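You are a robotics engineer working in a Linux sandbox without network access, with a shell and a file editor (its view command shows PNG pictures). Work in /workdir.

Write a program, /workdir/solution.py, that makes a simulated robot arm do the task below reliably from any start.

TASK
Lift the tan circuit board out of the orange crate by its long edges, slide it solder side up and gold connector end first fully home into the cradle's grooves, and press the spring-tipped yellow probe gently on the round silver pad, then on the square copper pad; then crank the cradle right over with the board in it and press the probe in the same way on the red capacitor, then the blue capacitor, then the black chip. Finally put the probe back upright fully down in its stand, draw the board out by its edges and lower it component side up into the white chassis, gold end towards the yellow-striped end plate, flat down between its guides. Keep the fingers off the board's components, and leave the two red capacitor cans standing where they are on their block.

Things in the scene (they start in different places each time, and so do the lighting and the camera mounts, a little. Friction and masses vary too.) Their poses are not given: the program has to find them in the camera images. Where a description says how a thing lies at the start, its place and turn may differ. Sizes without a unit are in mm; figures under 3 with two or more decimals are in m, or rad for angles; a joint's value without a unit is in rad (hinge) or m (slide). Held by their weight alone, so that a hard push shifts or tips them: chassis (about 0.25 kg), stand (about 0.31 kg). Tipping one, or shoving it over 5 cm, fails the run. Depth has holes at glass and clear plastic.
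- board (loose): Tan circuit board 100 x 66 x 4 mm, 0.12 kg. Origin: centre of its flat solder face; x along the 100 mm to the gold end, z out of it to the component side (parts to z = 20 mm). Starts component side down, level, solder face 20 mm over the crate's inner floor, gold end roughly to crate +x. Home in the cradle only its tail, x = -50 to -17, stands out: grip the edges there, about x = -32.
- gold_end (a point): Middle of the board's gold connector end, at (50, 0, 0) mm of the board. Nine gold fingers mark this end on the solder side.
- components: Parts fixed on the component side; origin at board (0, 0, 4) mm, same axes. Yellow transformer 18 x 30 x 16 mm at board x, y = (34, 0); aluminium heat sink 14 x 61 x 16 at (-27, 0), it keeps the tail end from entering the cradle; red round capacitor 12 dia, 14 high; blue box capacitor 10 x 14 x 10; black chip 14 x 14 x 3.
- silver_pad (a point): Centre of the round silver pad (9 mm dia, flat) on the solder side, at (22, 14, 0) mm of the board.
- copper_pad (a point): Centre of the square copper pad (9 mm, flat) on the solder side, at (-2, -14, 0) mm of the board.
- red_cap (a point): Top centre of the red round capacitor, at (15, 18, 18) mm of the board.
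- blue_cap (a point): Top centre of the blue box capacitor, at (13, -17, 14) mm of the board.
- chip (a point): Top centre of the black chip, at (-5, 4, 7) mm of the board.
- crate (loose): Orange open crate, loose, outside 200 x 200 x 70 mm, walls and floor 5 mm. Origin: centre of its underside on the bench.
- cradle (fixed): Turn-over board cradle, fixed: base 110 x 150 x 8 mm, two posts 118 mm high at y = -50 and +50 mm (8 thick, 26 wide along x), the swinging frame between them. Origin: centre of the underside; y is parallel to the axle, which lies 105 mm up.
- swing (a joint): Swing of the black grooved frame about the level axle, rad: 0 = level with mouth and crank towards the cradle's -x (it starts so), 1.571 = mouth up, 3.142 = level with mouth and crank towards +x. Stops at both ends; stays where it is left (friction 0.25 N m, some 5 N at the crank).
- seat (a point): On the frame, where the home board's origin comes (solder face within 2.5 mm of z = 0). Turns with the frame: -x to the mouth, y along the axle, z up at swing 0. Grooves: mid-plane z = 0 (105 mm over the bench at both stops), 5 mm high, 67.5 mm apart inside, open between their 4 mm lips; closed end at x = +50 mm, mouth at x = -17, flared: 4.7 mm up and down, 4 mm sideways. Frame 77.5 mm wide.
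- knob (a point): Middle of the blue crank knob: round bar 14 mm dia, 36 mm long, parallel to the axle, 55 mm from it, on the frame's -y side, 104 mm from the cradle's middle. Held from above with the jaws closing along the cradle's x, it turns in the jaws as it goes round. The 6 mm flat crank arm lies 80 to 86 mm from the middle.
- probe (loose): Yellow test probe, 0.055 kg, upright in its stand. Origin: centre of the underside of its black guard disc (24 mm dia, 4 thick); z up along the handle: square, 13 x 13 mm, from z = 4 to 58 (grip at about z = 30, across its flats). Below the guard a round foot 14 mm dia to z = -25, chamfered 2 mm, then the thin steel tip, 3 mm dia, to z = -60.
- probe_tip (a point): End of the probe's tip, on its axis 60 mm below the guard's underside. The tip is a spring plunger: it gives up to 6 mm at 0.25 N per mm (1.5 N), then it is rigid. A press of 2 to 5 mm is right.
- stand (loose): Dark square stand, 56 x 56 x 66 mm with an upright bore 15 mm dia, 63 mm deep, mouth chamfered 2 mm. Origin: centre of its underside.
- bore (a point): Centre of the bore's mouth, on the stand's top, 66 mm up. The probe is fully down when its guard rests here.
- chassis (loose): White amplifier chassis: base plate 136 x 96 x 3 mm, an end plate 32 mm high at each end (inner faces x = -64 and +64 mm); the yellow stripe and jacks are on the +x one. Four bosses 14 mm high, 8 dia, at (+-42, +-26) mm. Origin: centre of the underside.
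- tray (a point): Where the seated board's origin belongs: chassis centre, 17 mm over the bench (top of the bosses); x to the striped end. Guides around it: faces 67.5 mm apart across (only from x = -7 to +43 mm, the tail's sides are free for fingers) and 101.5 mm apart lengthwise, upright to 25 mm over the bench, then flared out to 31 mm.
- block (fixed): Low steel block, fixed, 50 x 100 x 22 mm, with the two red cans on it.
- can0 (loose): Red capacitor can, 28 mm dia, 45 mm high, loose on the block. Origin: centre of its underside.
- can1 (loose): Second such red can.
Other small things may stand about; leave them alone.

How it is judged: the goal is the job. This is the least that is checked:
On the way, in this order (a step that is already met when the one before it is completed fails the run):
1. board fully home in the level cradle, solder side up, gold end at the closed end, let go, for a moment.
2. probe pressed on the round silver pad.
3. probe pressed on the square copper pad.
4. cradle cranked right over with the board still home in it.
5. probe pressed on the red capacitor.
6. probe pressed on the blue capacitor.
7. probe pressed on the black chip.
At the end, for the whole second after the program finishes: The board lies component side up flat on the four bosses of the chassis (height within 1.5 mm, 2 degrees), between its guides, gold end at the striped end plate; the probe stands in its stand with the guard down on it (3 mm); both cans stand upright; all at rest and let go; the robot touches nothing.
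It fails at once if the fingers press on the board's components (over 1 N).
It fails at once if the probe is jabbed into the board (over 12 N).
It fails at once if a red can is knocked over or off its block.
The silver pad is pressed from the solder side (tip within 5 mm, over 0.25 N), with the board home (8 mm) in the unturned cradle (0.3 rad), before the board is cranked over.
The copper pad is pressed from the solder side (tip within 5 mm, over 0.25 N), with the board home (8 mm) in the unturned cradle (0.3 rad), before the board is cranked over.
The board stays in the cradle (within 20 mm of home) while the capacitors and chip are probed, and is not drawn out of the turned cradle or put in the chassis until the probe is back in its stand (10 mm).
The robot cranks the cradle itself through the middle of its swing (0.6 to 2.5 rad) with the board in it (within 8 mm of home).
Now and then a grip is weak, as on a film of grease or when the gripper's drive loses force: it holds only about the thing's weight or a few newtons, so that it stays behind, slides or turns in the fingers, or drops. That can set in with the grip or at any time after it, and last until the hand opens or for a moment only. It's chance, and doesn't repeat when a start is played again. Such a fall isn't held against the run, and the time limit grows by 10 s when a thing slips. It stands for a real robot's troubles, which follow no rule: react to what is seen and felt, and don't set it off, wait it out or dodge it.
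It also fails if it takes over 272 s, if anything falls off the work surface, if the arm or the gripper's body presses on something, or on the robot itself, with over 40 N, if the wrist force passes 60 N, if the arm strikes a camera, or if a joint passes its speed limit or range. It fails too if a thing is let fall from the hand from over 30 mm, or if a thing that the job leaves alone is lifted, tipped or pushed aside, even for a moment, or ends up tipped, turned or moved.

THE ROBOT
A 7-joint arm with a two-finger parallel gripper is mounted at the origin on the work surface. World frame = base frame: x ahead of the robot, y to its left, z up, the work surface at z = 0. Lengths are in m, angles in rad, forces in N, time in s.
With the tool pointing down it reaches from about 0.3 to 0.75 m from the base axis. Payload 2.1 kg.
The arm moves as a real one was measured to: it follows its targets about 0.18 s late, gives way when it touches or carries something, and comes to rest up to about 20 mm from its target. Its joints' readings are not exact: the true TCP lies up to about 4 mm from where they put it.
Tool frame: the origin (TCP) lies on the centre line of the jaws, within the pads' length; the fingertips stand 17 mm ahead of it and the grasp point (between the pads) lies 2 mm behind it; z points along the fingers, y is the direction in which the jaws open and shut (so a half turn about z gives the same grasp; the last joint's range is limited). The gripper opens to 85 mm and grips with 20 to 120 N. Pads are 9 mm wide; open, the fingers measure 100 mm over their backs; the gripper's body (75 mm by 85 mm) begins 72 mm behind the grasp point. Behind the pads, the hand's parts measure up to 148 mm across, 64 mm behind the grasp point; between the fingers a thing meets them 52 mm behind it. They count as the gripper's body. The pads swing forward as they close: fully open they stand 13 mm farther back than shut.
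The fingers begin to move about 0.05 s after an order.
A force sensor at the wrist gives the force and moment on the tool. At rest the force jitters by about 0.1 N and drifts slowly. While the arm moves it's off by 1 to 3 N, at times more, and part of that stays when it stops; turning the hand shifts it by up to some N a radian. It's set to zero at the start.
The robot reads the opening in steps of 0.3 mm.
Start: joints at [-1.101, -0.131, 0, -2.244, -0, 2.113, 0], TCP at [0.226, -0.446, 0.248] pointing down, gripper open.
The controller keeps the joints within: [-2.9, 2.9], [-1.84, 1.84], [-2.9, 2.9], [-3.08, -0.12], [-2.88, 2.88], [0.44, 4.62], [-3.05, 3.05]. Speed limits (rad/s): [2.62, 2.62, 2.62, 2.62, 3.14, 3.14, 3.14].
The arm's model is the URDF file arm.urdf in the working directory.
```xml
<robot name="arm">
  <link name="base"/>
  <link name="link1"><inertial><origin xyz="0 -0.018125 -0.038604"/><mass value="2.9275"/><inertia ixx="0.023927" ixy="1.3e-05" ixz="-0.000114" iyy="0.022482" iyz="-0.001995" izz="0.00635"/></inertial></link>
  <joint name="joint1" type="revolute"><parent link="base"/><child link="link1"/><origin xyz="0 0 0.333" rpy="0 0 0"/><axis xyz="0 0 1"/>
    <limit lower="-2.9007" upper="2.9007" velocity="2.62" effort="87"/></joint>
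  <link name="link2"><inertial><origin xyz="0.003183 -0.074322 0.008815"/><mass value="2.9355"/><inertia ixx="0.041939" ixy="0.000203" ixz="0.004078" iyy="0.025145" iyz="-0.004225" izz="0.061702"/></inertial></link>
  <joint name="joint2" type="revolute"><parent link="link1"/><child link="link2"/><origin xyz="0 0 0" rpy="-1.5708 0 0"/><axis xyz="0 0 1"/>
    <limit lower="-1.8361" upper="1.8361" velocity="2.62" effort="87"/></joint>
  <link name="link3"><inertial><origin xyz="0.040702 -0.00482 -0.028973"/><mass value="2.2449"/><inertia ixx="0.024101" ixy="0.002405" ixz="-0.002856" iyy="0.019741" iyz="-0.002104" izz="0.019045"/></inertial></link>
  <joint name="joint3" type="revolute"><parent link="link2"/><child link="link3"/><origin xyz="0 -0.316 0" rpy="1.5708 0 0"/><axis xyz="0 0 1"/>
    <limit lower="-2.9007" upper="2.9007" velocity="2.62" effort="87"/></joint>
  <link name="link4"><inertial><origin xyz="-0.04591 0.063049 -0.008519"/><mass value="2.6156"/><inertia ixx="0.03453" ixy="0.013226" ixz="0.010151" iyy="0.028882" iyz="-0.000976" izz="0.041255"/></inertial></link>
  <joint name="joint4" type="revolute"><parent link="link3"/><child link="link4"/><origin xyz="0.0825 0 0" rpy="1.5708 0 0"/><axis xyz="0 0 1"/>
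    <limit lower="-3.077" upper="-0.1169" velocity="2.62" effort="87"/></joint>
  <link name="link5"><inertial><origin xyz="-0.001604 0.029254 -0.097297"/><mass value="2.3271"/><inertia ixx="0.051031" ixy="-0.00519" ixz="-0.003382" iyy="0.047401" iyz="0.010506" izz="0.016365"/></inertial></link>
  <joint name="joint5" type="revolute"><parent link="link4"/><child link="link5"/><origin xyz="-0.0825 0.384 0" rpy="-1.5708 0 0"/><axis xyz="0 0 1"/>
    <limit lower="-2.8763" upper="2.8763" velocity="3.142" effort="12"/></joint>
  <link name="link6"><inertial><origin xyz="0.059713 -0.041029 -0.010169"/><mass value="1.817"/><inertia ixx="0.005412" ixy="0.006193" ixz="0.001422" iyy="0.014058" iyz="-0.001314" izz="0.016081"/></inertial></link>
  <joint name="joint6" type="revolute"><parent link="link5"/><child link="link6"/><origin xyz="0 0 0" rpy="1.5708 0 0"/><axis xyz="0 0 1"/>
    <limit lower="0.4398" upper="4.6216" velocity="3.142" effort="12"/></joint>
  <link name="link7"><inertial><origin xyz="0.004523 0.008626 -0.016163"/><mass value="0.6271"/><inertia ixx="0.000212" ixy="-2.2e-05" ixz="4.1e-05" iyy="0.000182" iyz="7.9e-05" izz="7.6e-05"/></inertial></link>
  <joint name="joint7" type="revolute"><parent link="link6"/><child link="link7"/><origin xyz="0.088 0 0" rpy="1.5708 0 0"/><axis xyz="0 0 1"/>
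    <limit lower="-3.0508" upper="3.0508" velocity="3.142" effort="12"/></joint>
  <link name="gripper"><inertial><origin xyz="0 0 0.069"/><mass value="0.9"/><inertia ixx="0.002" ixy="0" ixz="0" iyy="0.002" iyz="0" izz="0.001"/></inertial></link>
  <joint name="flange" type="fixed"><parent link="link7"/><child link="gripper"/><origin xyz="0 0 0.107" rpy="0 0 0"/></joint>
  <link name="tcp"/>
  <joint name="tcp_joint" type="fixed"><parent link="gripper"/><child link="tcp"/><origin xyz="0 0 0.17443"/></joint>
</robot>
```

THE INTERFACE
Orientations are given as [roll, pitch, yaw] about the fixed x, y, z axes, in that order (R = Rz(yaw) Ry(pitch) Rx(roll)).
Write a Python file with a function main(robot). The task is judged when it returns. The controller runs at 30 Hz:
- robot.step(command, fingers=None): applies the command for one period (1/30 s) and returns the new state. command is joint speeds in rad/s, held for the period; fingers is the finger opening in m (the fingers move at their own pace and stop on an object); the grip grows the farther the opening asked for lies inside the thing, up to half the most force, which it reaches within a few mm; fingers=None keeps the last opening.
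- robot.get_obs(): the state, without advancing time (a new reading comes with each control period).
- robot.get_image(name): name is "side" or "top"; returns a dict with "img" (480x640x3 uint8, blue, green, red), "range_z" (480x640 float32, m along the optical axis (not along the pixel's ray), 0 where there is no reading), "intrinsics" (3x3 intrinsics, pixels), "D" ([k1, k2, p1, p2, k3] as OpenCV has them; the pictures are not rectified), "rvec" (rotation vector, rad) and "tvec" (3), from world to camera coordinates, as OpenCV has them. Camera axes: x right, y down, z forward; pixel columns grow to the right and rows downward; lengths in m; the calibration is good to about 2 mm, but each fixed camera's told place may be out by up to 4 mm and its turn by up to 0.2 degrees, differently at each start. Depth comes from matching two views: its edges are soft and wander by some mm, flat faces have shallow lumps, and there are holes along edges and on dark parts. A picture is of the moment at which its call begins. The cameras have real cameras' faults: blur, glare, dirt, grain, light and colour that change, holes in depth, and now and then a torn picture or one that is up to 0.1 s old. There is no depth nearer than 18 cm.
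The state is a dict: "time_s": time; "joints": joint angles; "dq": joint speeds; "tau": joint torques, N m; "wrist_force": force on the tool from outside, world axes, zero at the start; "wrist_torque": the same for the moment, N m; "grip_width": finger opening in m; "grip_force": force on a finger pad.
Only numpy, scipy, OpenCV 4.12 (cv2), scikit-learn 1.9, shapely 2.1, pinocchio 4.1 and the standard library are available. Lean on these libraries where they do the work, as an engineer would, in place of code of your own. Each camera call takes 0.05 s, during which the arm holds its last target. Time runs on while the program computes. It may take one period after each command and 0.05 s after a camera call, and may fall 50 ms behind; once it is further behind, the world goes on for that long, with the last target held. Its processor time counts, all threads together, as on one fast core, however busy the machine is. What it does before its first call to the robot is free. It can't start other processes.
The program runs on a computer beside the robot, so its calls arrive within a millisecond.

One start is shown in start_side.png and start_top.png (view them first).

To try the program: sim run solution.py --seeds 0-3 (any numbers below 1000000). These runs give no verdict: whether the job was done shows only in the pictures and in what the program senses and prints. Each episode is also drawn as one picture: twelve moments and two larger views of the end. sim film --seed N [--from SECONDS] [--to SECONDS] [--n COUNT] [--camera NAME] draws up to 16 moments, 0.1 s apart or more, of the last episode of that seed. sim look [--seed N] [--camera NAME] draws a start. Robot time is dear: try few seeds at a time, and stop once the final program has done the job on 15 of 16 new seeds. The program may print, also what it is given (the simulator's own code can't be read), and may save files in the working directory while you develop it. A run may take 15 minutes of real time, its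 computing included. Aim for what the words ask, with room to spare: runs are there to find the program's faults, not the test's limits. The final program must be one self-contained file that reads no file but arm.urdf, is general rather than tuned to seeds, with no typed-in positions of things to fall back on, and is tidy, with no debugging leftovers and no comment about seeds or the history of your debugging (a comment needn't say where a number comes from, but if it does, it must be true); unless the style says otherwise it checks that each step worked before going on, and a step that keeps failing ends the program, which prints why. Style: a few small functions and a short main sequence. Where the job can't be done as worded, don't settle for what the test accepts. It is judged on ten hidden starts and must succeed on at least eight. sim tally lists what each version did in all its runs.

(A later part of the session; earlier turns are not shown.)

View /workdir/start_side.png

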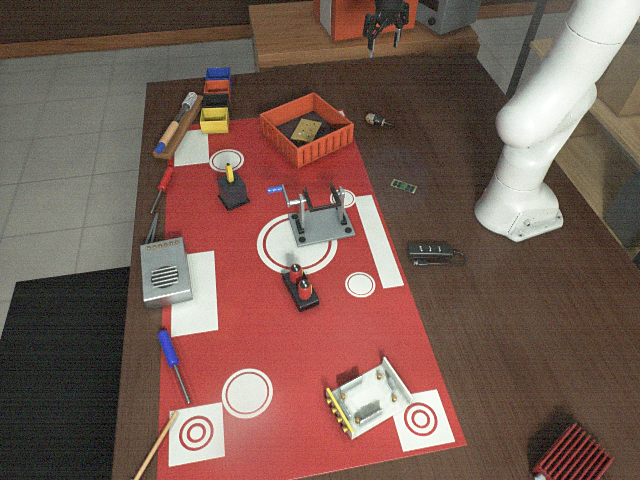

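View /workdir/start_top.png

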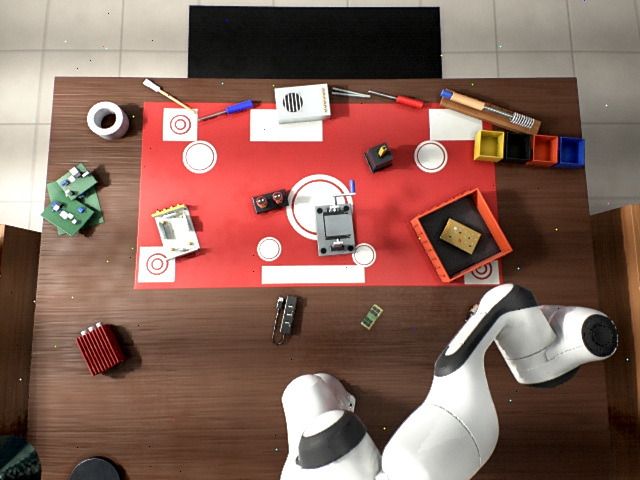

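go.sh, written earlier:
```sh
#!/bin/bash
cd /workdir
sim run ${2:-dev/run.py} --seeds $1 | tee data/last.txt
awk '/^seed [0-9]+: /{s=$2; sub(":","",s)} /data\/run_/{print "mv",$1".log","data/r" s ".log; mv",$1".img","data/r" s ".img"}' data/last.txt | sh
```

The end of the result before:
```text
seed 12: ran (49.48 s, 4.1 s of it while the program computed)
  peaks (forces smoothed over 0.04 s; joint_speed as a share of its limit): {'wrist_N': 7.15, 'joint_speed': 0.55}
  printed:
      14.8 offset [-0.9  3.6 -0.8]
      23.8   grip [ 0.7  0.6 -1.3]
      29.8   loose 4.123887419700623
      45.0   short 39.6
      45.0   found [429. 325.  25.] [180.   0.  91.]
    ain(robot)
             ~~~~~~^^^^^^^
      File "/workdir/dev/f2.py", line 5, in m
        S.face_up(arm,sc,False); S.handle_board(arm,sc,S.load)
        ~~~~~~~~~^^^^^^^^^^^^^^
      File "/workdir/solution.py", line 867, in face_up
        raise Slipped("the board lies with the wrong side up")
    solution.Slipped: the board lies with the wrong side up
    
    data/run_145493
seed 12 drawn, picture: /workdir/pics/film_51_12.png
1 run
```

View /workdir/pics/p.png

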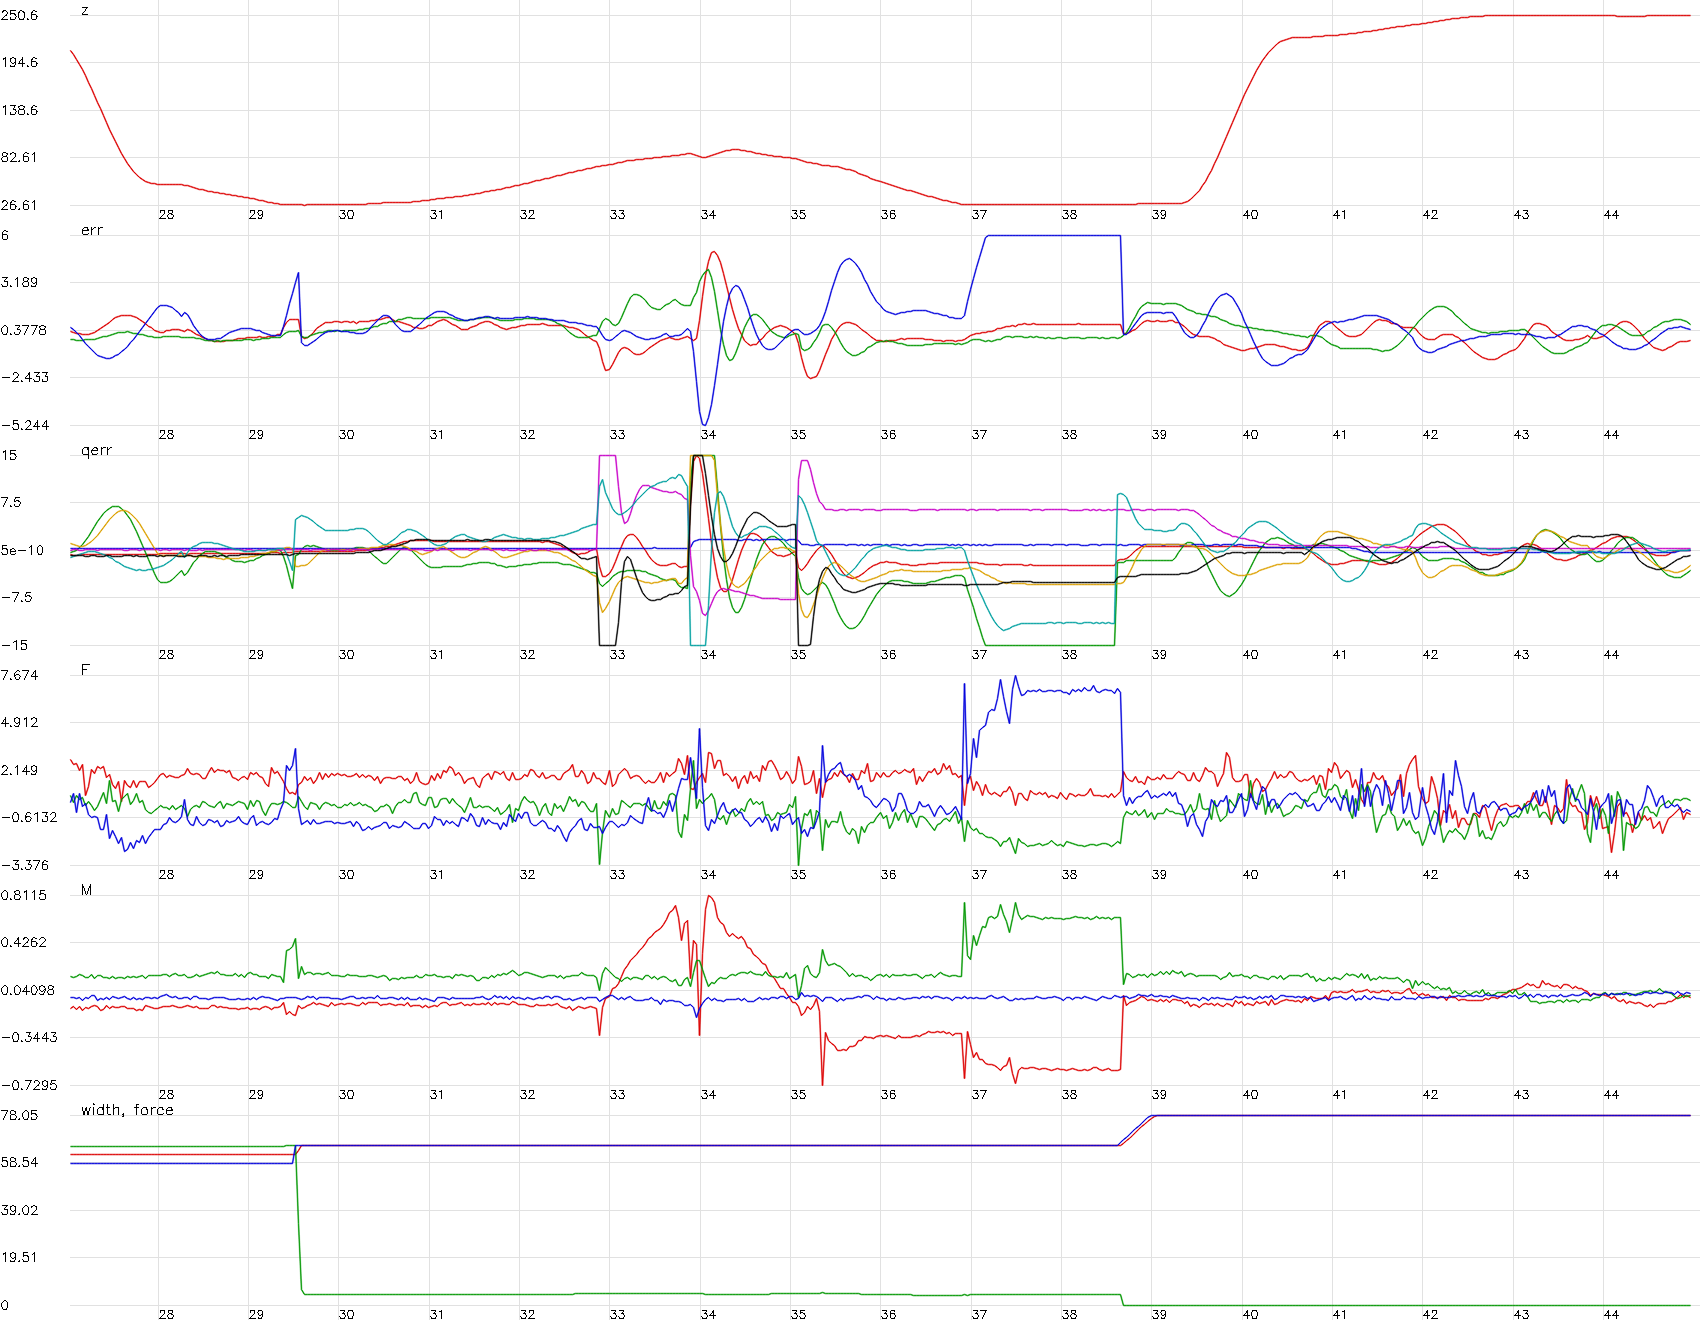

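```bash
cd /workdir; python3 - <<'E'
import sys; sys.path.insert(0,'dev'); from ed import Ed
e=Ed()
e.between("def roll_down","def push_home",'''def crate_places(scene, solder_side):
    """The board lying in the middle of the crate, pointing at each of its walls."""
    return [lying(scene.crate @ pose(yaw=k * np.pi / 2), CRATE_FLOOR, solder_side) for k in range(4)]


def roll_down(arm, scene, place, over):
    """Roll the held board down about its gold end on the crate's floor, the fingers acting as a hinge, and let go.

    It starts out hanging from the fingers or, to be turned `over`, level; `place` gives its heading."""
    length, droop = (50 - TAIL) * MM, np.pi if over else np.pi / 2
    yaw = heading(place @ inv(arm.held))
    forward = place[:3, 0] * (-1 if over else 1)
    components = (18 if solder_up(place) != over else -18) * MM
    hinge = at(arm.held, TAIL, 0, 2)[2]

    def path(share):
        angle = (1 - share) * droop
        sin, cos = np.sin(angle), np.cos(angle)
        height = max(length * sin + 2 * MM * abs(cos), (length - 7 * MM) * sin + components * cos) - 5 * MM * sin ** 4
        gold_end = (20 - 40 * smooth((angle - 1.9) / 1.24)) * MM
        # The board's weight turns the hinge only so far; the hand leans to bring it upright.
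        lean = 0.75 * over * smooth((2.7 - angle) / 0.9) * smooth((angle - 0.4) / 0.9)
        position = (scene.crate[:3, 3] + (gold_end - length * cos) * forward
                    + (CRATE_FLOOR * MM + max(height, 13 * MM - hinge)) * UP)
        return as_goal(twist(np.r_[position, lean * np.cross(forward, UP)]) @ down(hinge * UP, yaw))

    arm.over(pose(*path(0)))
    arm.go(moved(pose(*path(0)), 24 * MM * UP))
    if arm.empty():
        return
    if arm.feel(-UP, 28 * MM, 0.02, 3.0) is not None:
        arm.opening = BOARD_LOOSE
        arm.wait(0.3, soft=True)
        print("  loose", arm.obs["grip_force"])
    miss = arm.goal - path(0)
    arm.follow(lambda share: path(share) + (1 - share) ** 4 * miss, 11.0 if over else 3.5, soft=True)
    arm.relax()
    arm.release(BOARD_OPEN)


def lay_down(arm, scene):
    """Lay a board that has drooped in the fingers into the crate."""
    places = crate_places(scene, solder_up(arm.pose() @ arm.held))
    roll_down(arm, scene, min(places, key=lambda T: abs(wrist_turn(T @ inv(arm.held)))), over=False)


def face_up(arm, scene, solder_side):
    """Turn a board over that has fallen with the wrong side up."""
    if solder_up(scene.board) != solder_side:
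        # Rolling slantwise towards the robot's base keeps the leaning hand within reach.
        outward = scene.crate[:3, 3] / np.linalg.norm(scene.crate[:3, 3])
        place = min(crate_places(scene, not solder_side), key=lambda T: abs(T[:3, 0] @ outward + 0.3))
        lift_board(arm, scene.board, place)
        roll_down(arm, scene, place, over=True)
        arm.park()
        scene.find_board()
    if solder_up(scene.board) != solder_side:
        raise Slipped("the board lies with the wrong side up")


''')
e.rep("            roll_down(arm, scene, np.pi / 2)\n","            lay_down(arm, scene)\n")
e.rep("def box(",'''def smooth(u):
    """Rises from 0 to 1 between u = 0 and 1 without a jerk."""
    u = np.clip(u, 0, 1)
    return u ** 3 * (10 - 15 * u + 6 * u * u)


def box(''')
e.rep("path(u ** 3 * (10 - 15 * u + 6 * u * u))","path(smooth(u))")
e.save()
E
dev/go.sh 12 dev/f2.py; python3 dev/pl.py 12 27 999
```

View /workdir/pics/p.png

```text
seed 12: ran (53.21 s, 3.89 s of it while the program computed)
  peaks (forces smoothed over 0.04 s; joint_speed as a share of its limit): {'wrist_N': 7.06, 'joint_speed': 0.61}
  printed:
      14.7 offset [-0.9  3.7 -0.8]
      23.7   grip [ 0.7  0.6 -1.3]
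      31.9   loose 4.121805354952812
      48.9   short 39.6
      48.9   found [430. 144.  25.] [180.   0. -89.]
    ain(robot)
             ~~~~~~^^^^^^^
      File "/workdir/dev/f2.py", line 5, in m
        S.face_up(arm,sc,False); S.handle_board(arm,sc,S.load)
        ~~~~~~~~~^^^^^^^^^^^^^^
      File "/workdir/solution.py", line 884, in face_up
        raise Slipped("the board lies with the wrong side up")
    solution.Slipped: the board lies with the wrong side up
    
    data/run_145493
seed 12 drawn, picture: /workdir/pics/film_52_12.png
1 run
```

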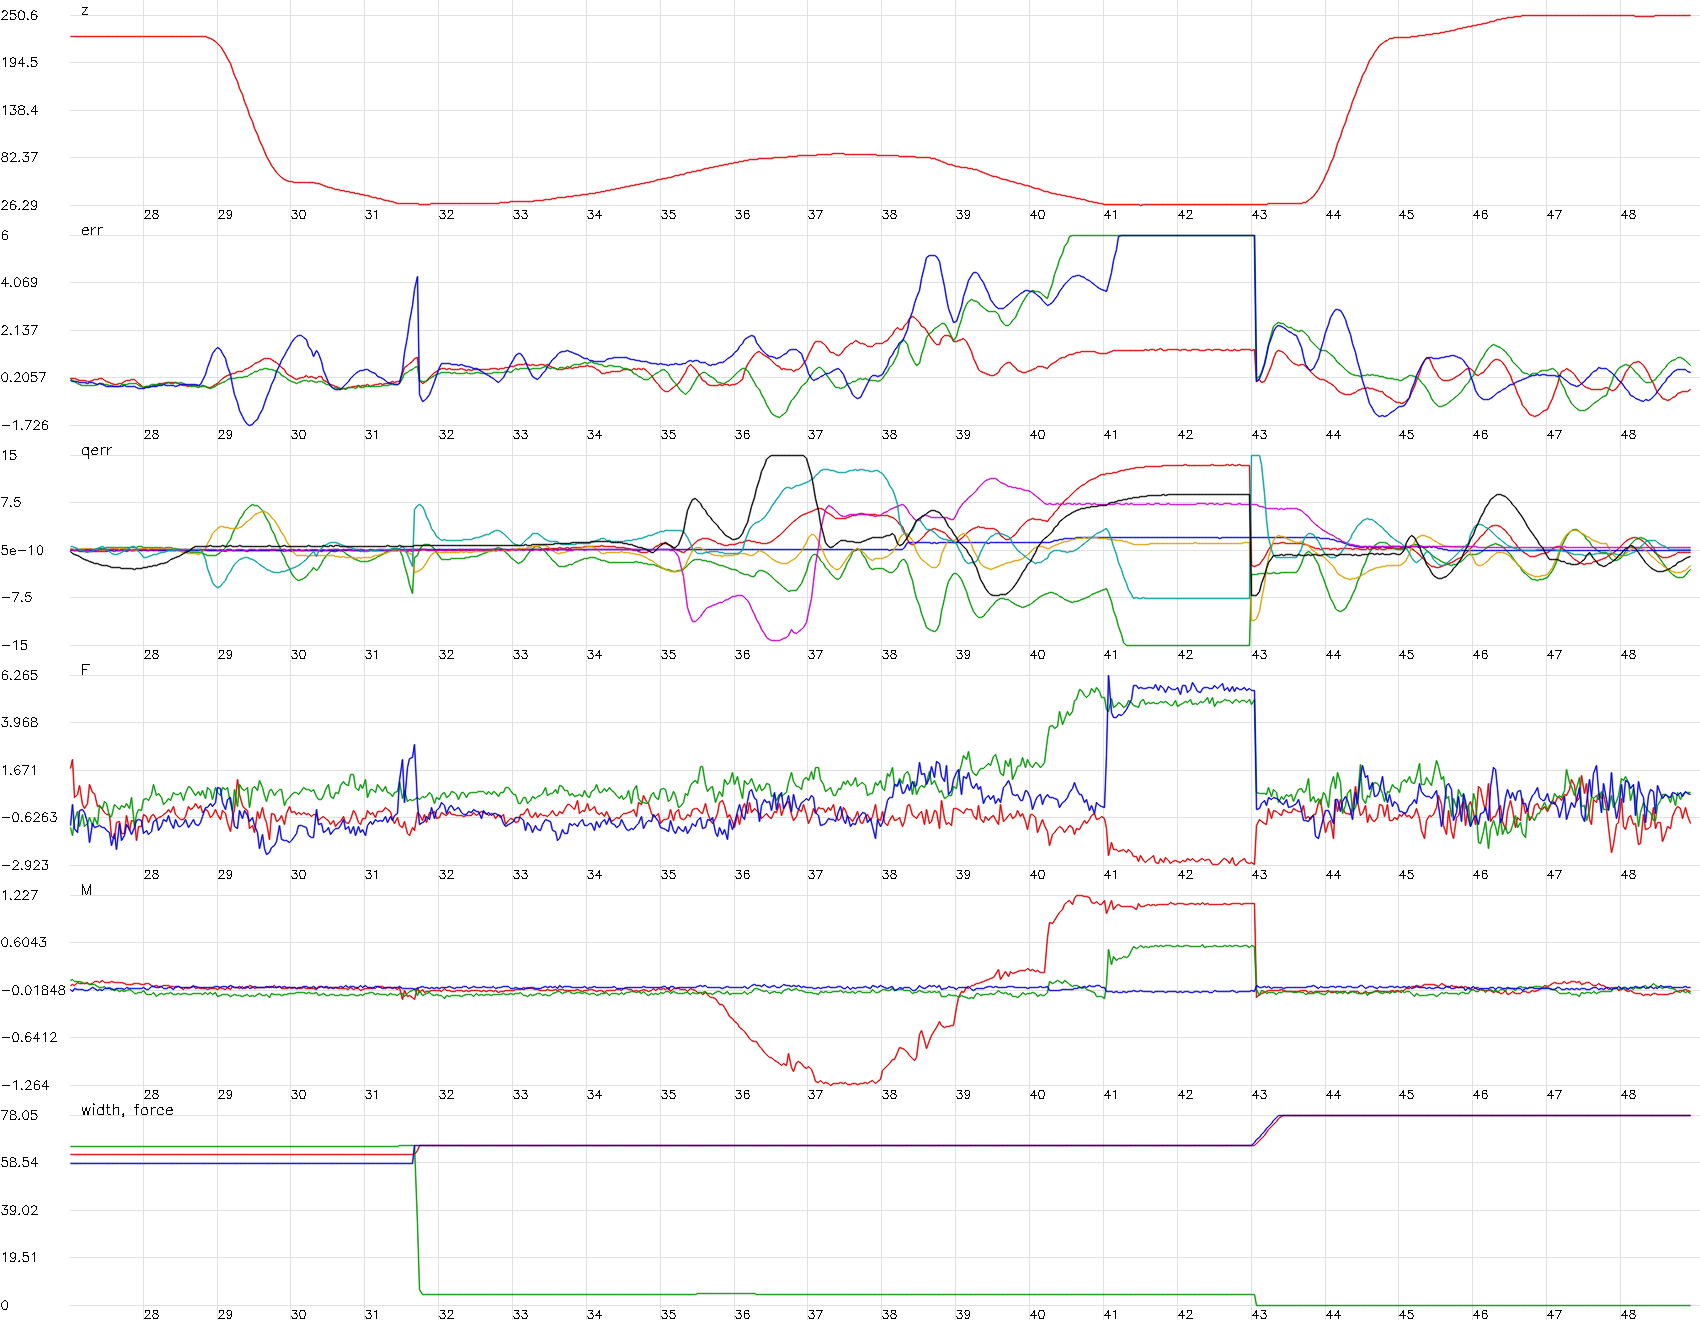

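```bash
cd /workdir; sim film --seed 12 --from 34.5 --to 39.5 --n 6 --camera front; sim film --seed 12 --from 34.5 --to 39.5 --n 6; ls pics | grep part; python3 -c "
import cv2,glob,os;f=max(glob.glob('pics/part*'),key=os.path.getmtime);a=cv2.imread(f);print(f,a.shape);cv2.imwrite('pics/t.png',cv2.resize(a,None,fx=1900/a.shape[1],fy=1900/a.shape[1],interpolation=cv2.INTER_CUBIC))"
```

View /workdir/pics/t.png

```text
picture: /workdir/pics/part_1_12.png
part_0_12.png
part_1_12.png
pics/part_1_12.png (600, 1200, 3)
refused: cameras: side, top
```

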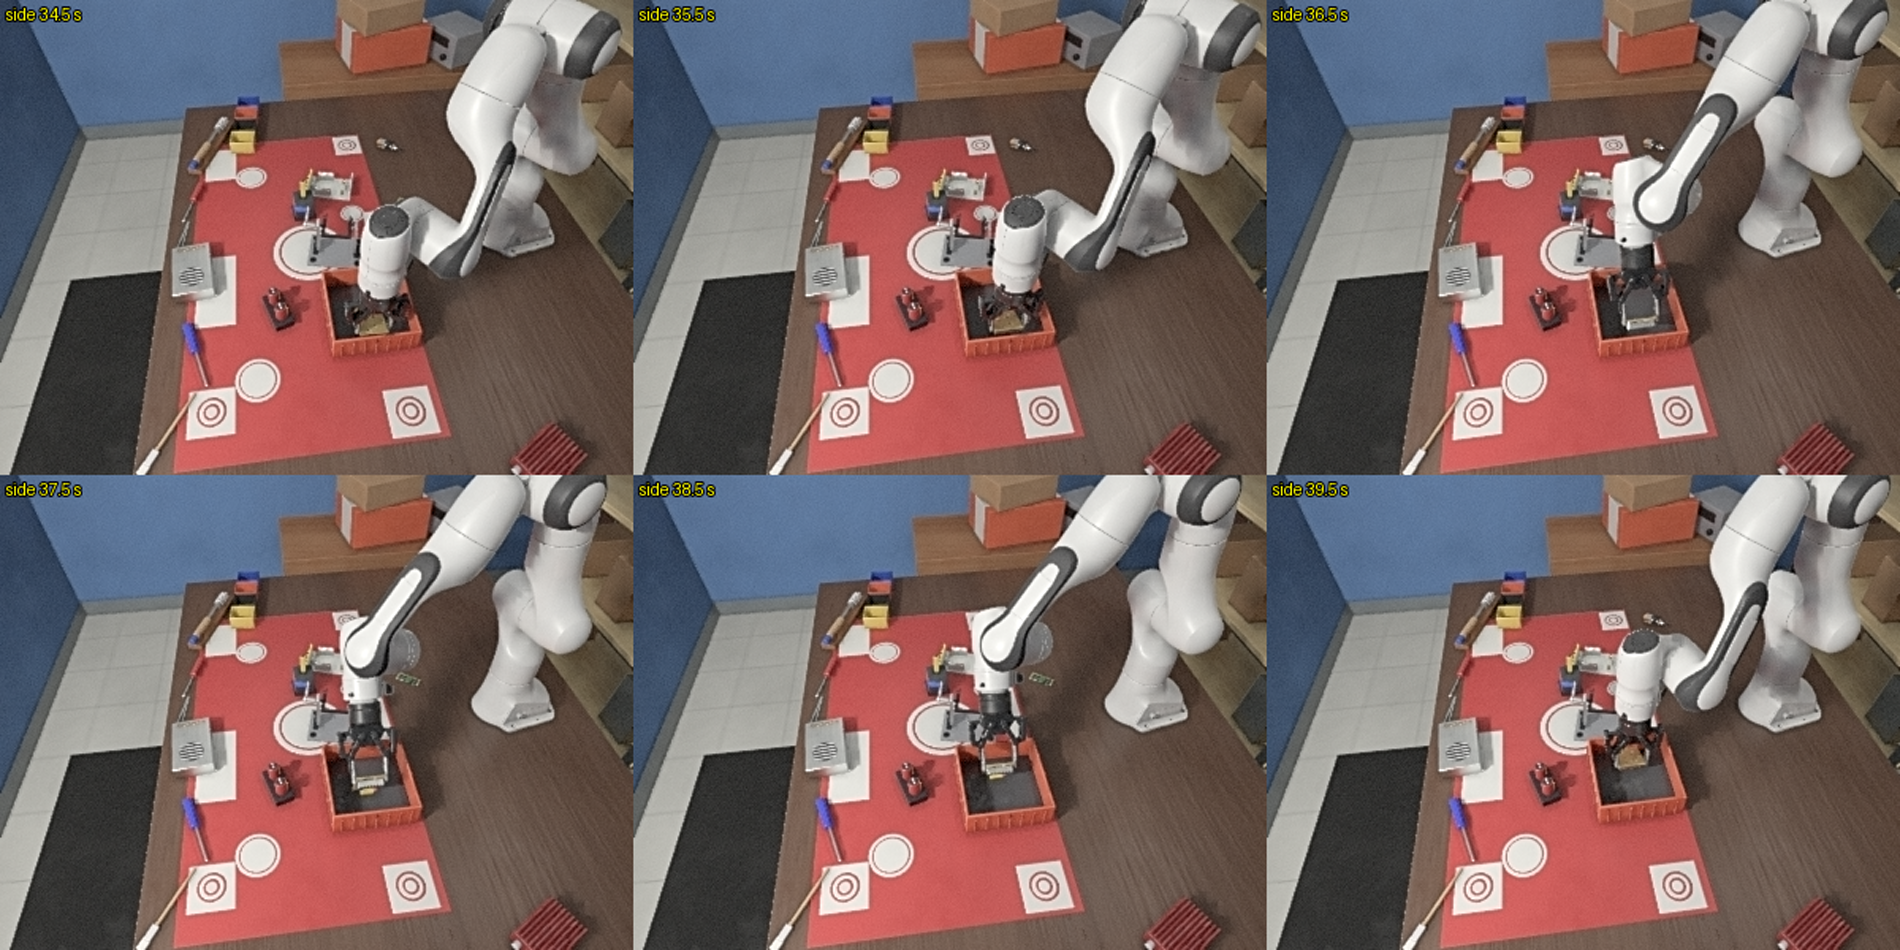

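```bash
cd /workdir; python3 - <<'E'
import sys; sys.path.insert(0,'dev'); from ed import Ed
e=Ed()
e.rep(''' + components * cos) - 5 * MM * sin ** 4
''',''' + components * cos)
        height -= 8 * MM * smooth((1.95 - angle) / 0.25) * smooth((angle - 0.8) / 0.4)  # pins the gold end
''')
e.rep("lean = 0.75 * over * smooth((2.7 - angle) / 0.9) * smooth((angle - 0.4) / 0.9)","lean = 0.75 * over * smooth((2.7 - angle) / 0.8) * smooth((angle - 0.3) / 0.9)")
e.rep("65.65 * MM","65.73 * MM")
e.rep('''        axis = self.pose()[:3, 2]
        self.forces.append(np.cross(self.obs["wrist_torque"], axis) / WRIST_LEVER
                           + axis * (self.obs["wrist_force"] @ axis))
''','''        axis = self.pose()[:3, 2]
        moment = self.obs["wrist_torque"] + HAND_MOMENT * np.cross(axis, UP)
        self.forces.append(np.cross(moment, axis) / WRIST_LEVER + axis * (self.obs["wrist_force"] @ axis))
''')
e.rep("TRAVEL_Z = 0.225","HAND_MOMENT = 1.55  # of the gripper's weight about that point when the tool is level\nTRAVEL_Z = 0.225")
e.rep('''    if arm.feel(-UP, 28 * MM, 0.02, 3.0) is not None:''','''    if arm.feel(-UP, (28 if over else 23) * MM, 0.02, 3.0) is not None:''')
e.save()
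E
dev/go.sh 12 dev/f2.py; python3 dev/pl.py 12 30 999
```

View /workdir/pics/p.png

```text
seed 12: ran (53.24 s, 3.76 s of it while the program computed)
  peaks (forces smoothed over 0.04 s; joint_speed as a share of its limit): {'wrist_N': 6.21, 'joint_speed': 0.61}
  printed:
      14.8 offset [-0.9  3.6 -0.8]
      23.8   grip [ 0.7  0.6 -1.3]
      32.1   loose 3.165365383028984
      49.1   short 39.8
      49.1   found [430. 144.  25.] [180.   0. -90.]
    ain(robot)
             ~~~~~~^^^^^^^
      File "/workdir/dev/f2.py", line 5, in m
        S.face_up(arm,sc,False); S.handle_board(arm,sc,S.load)
        ~~~~~~~~~^^^^^^^^^^^^^^
      File "/workdir/solution.py", line 886, in face_up
        raise Slipped("the board lies with the wrong side up")
    solution.Slipped: the board lies with the wrong side up
    
    data/run_145493
seed 12 drawn, picture: /workdir/pics/film_53_12.png
1 run
```

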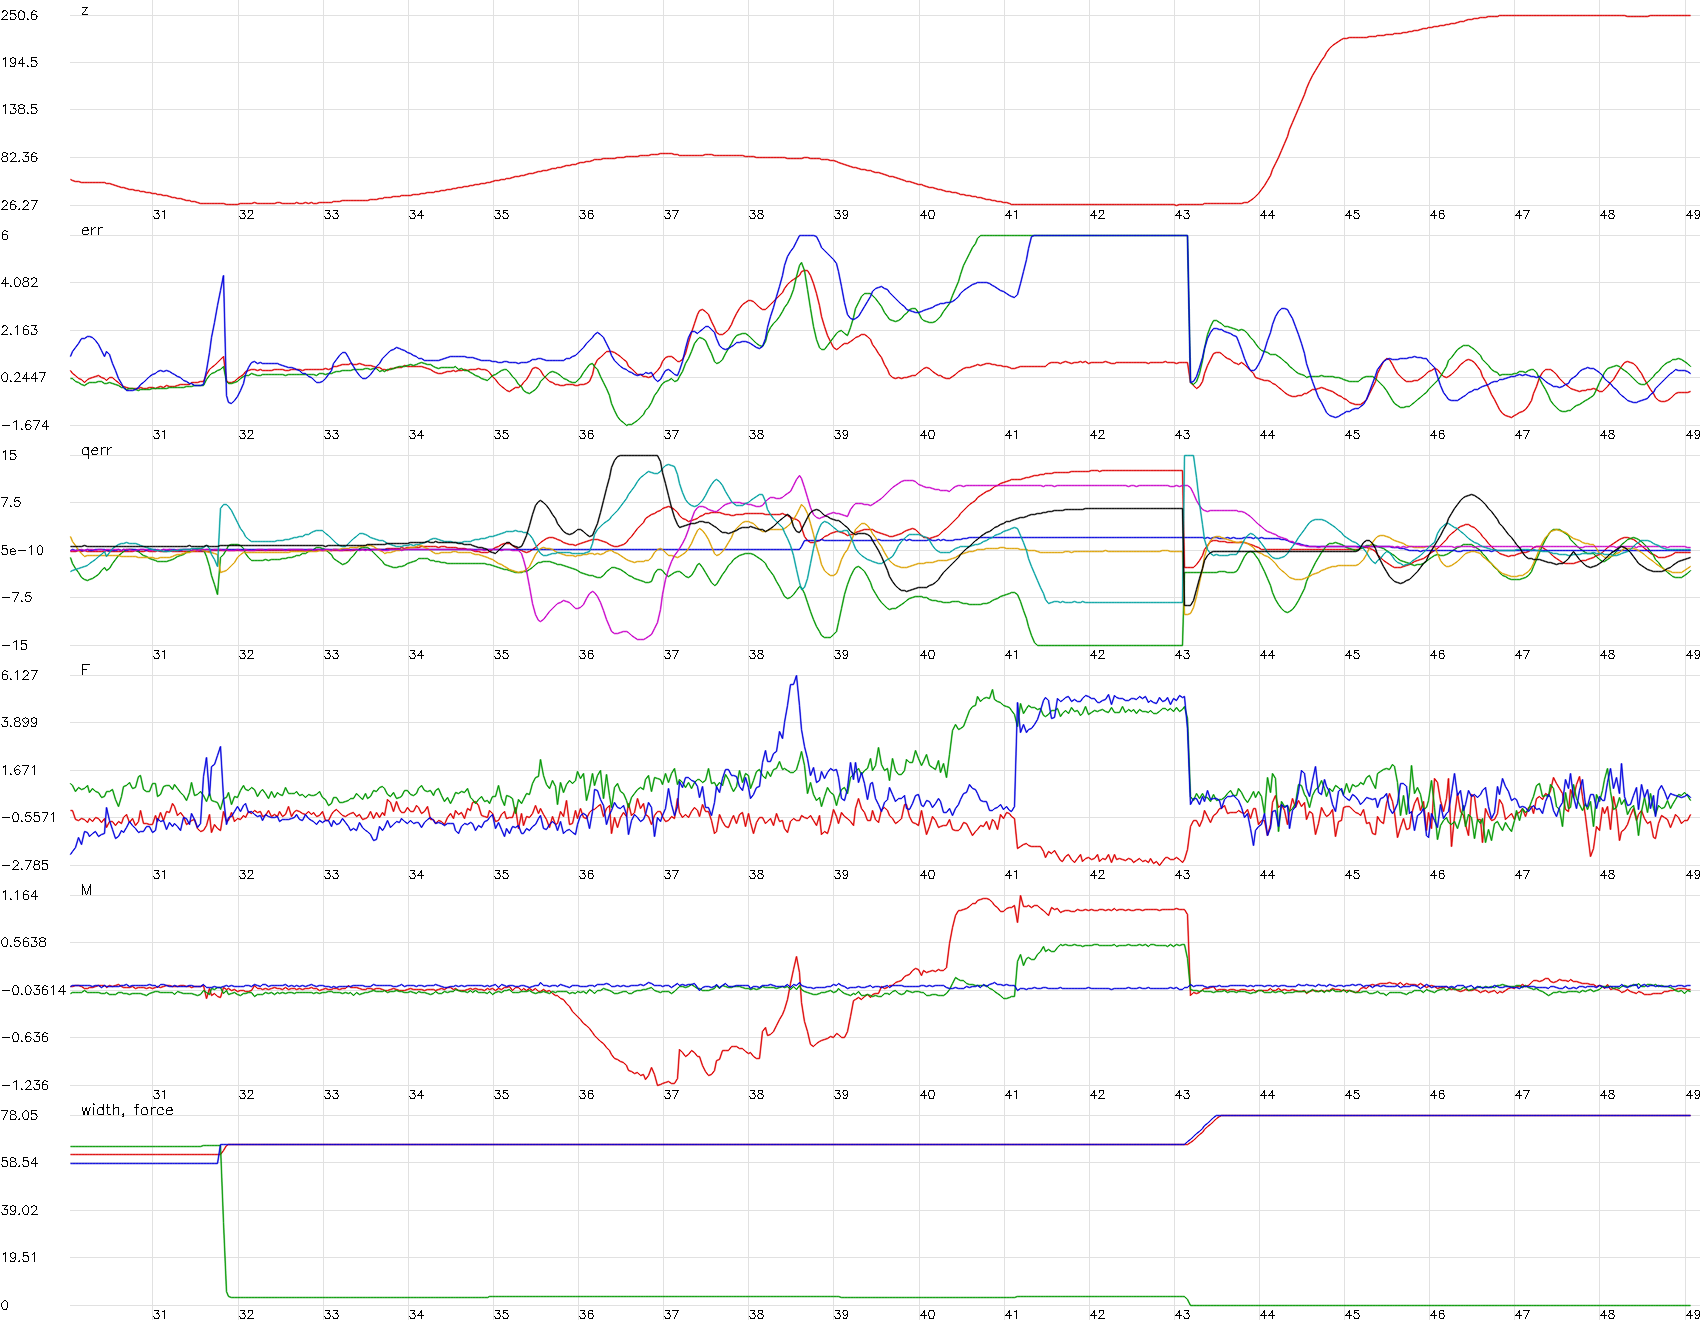

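```bash
cd /workdir; python3 - <<'E'
import sys; sys.path.insert(0,'dev'); from ed import Ed
e=Ed()
e.between("def roll_down","def lay_down",'''def roll_down(arm, scene, place, over):
    """Stand the held board on its gold end in the crate and let it down, the loosened fingers acting as a hinge.

    It starts out drooping or, to be turned `over`, level; `place` gives its heading and the side that is up."""
    yaw, travel = heading(place @ inv(arm.held)), place[:3, 0] * (1 if over else -1)
    below = at(arm.held, TAIL, 0, 2)[2]

    def hand(along, height, lean):
        hinge = scene.crate[:3, 3] + MM * (along * travel + (CRATE_FLOOR + height) * UP)
        return twist(np.r_[hinge, lean * np.cross(UP, travel)]) @ down(below * UP, yaw)

    lowest = 13 - below / MM
    start = 40 if over else 100
    arm.over(hand(-22, start, 0))
    arm.go(hand(-22, start, 0))
    if arm.empty():
        return
    if arm.feel(-UP, (start - lowest + 6) * MM, 0.025, 3.0) is not None:
        arm.opening = BOARD_LOOSE
        arm.wait(0.3, soft=True)
    height = (arm.goal[2] - below) / MM - CRATE_FLOOR
    stops = [(-22, height, 0)]
    if over:
        # The board's weight turns the hinge only part of the way; leaning the hand brings it upright.
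        stops += [(-22, 89, 0), (-22, 89, 0.75), (-22, 77, 0.75), (18, 66, 0.75)]
    else:
        stops += [(18, max(height - 14, lowest), 0)]
    stops += [(24, 18 if solder_up(place) != over else lowest, 0)]
    for a, b in pairwise(np.array(stops, float)):
        if not arm.follow(lambda share: as_goal(hand(*(a + share * (b - a)))), 1.8, soft=True):
            break
    arm.relax()
    arm.release(BOARD_OPEN)


''')
e.rep("import product","import pairwise, product")
e.save()
E
dev/go.sh 12 dev/f2.py; python3 dev/pl.py 12 30 999
```

View /workdir/pics/p.png

```text
seed 12: ran (154.12 s, 7.26 s of it while the program computed)
  peaks (forces smoothed over 0.04 s; joint_speed as a share of its limit): {'wrist_N': 8.3, 'joint_speed': 0.69}
  printed:
      14.7 offset [-0.9  3.7 -0.8]
      23.7   grip [ 0.7  0.6 -1.3]
      46.8   short 39.5
      46.8   found [424. 250.   5.] [ 0. -0. 95.]
      59.4   grip [-0.6 -1.4 -9. ]
      83.8   short 39.5
      83.8   found [426. 257.  25.] [180.   0.  89.]
      94.9   grip [ 0.4  0.7 -1.3]
      97.4   held [ 2.7 -2.  -3.1 -1.1] 0.98
      99.8   held [ 0.6 -1.7  0.   0.1] 0.99
     106.2   home [-33.4   0.1  -2.3] True
     107.9   short 39.4
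     107.9 Again: the board is not home in the cradle
     112.2   short 39.2
     119.8   weak 0.0
     120.3 Again: no firm grip
     125.6   short 39.2
     133.1   weak 0.0
     133.7 Again: no firm grip
     138.9   short 39.7
     146.5   weak 0.0
     147.1 Again: no firm grip
     152.4   short 38.9
    t)
             ~~~~~~^^^^^^^
      File "/workdir/dev/f2.py", line 5, in m
        S.face_up(arm,sc,False); S.handle_board(arm,sc,S.load)
                                 ~~~~~~~~~~~~~~^^^^^^^^^^^^^^^
      File "/workdir/solution.py", line 964, in handle_board
        raise Failed("the board keeps slipping")
    solution.Failed: the board keeps slipping
    
    data/run_145493
seed 12 drawn, picture: /workdir/pics/film_54_12.png
1 run
```

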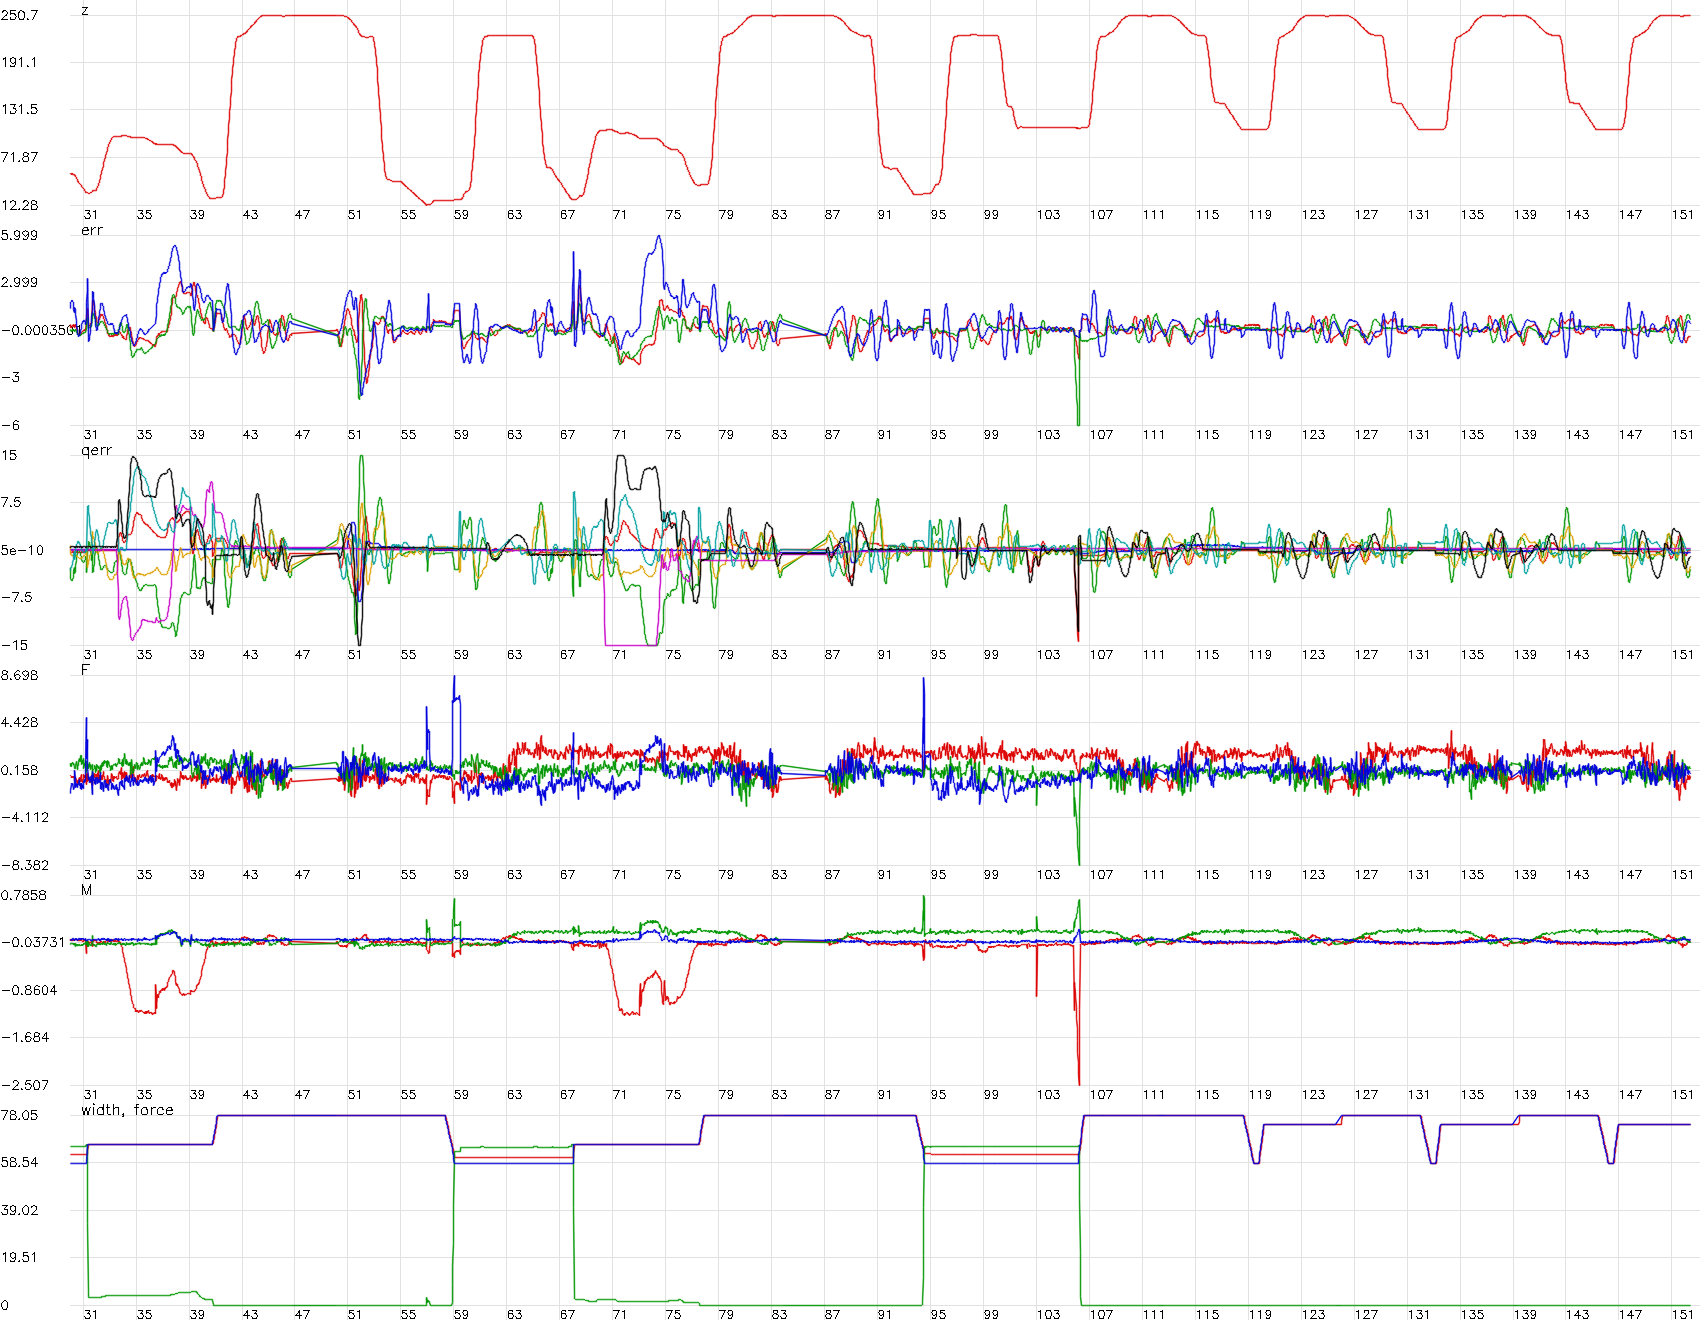

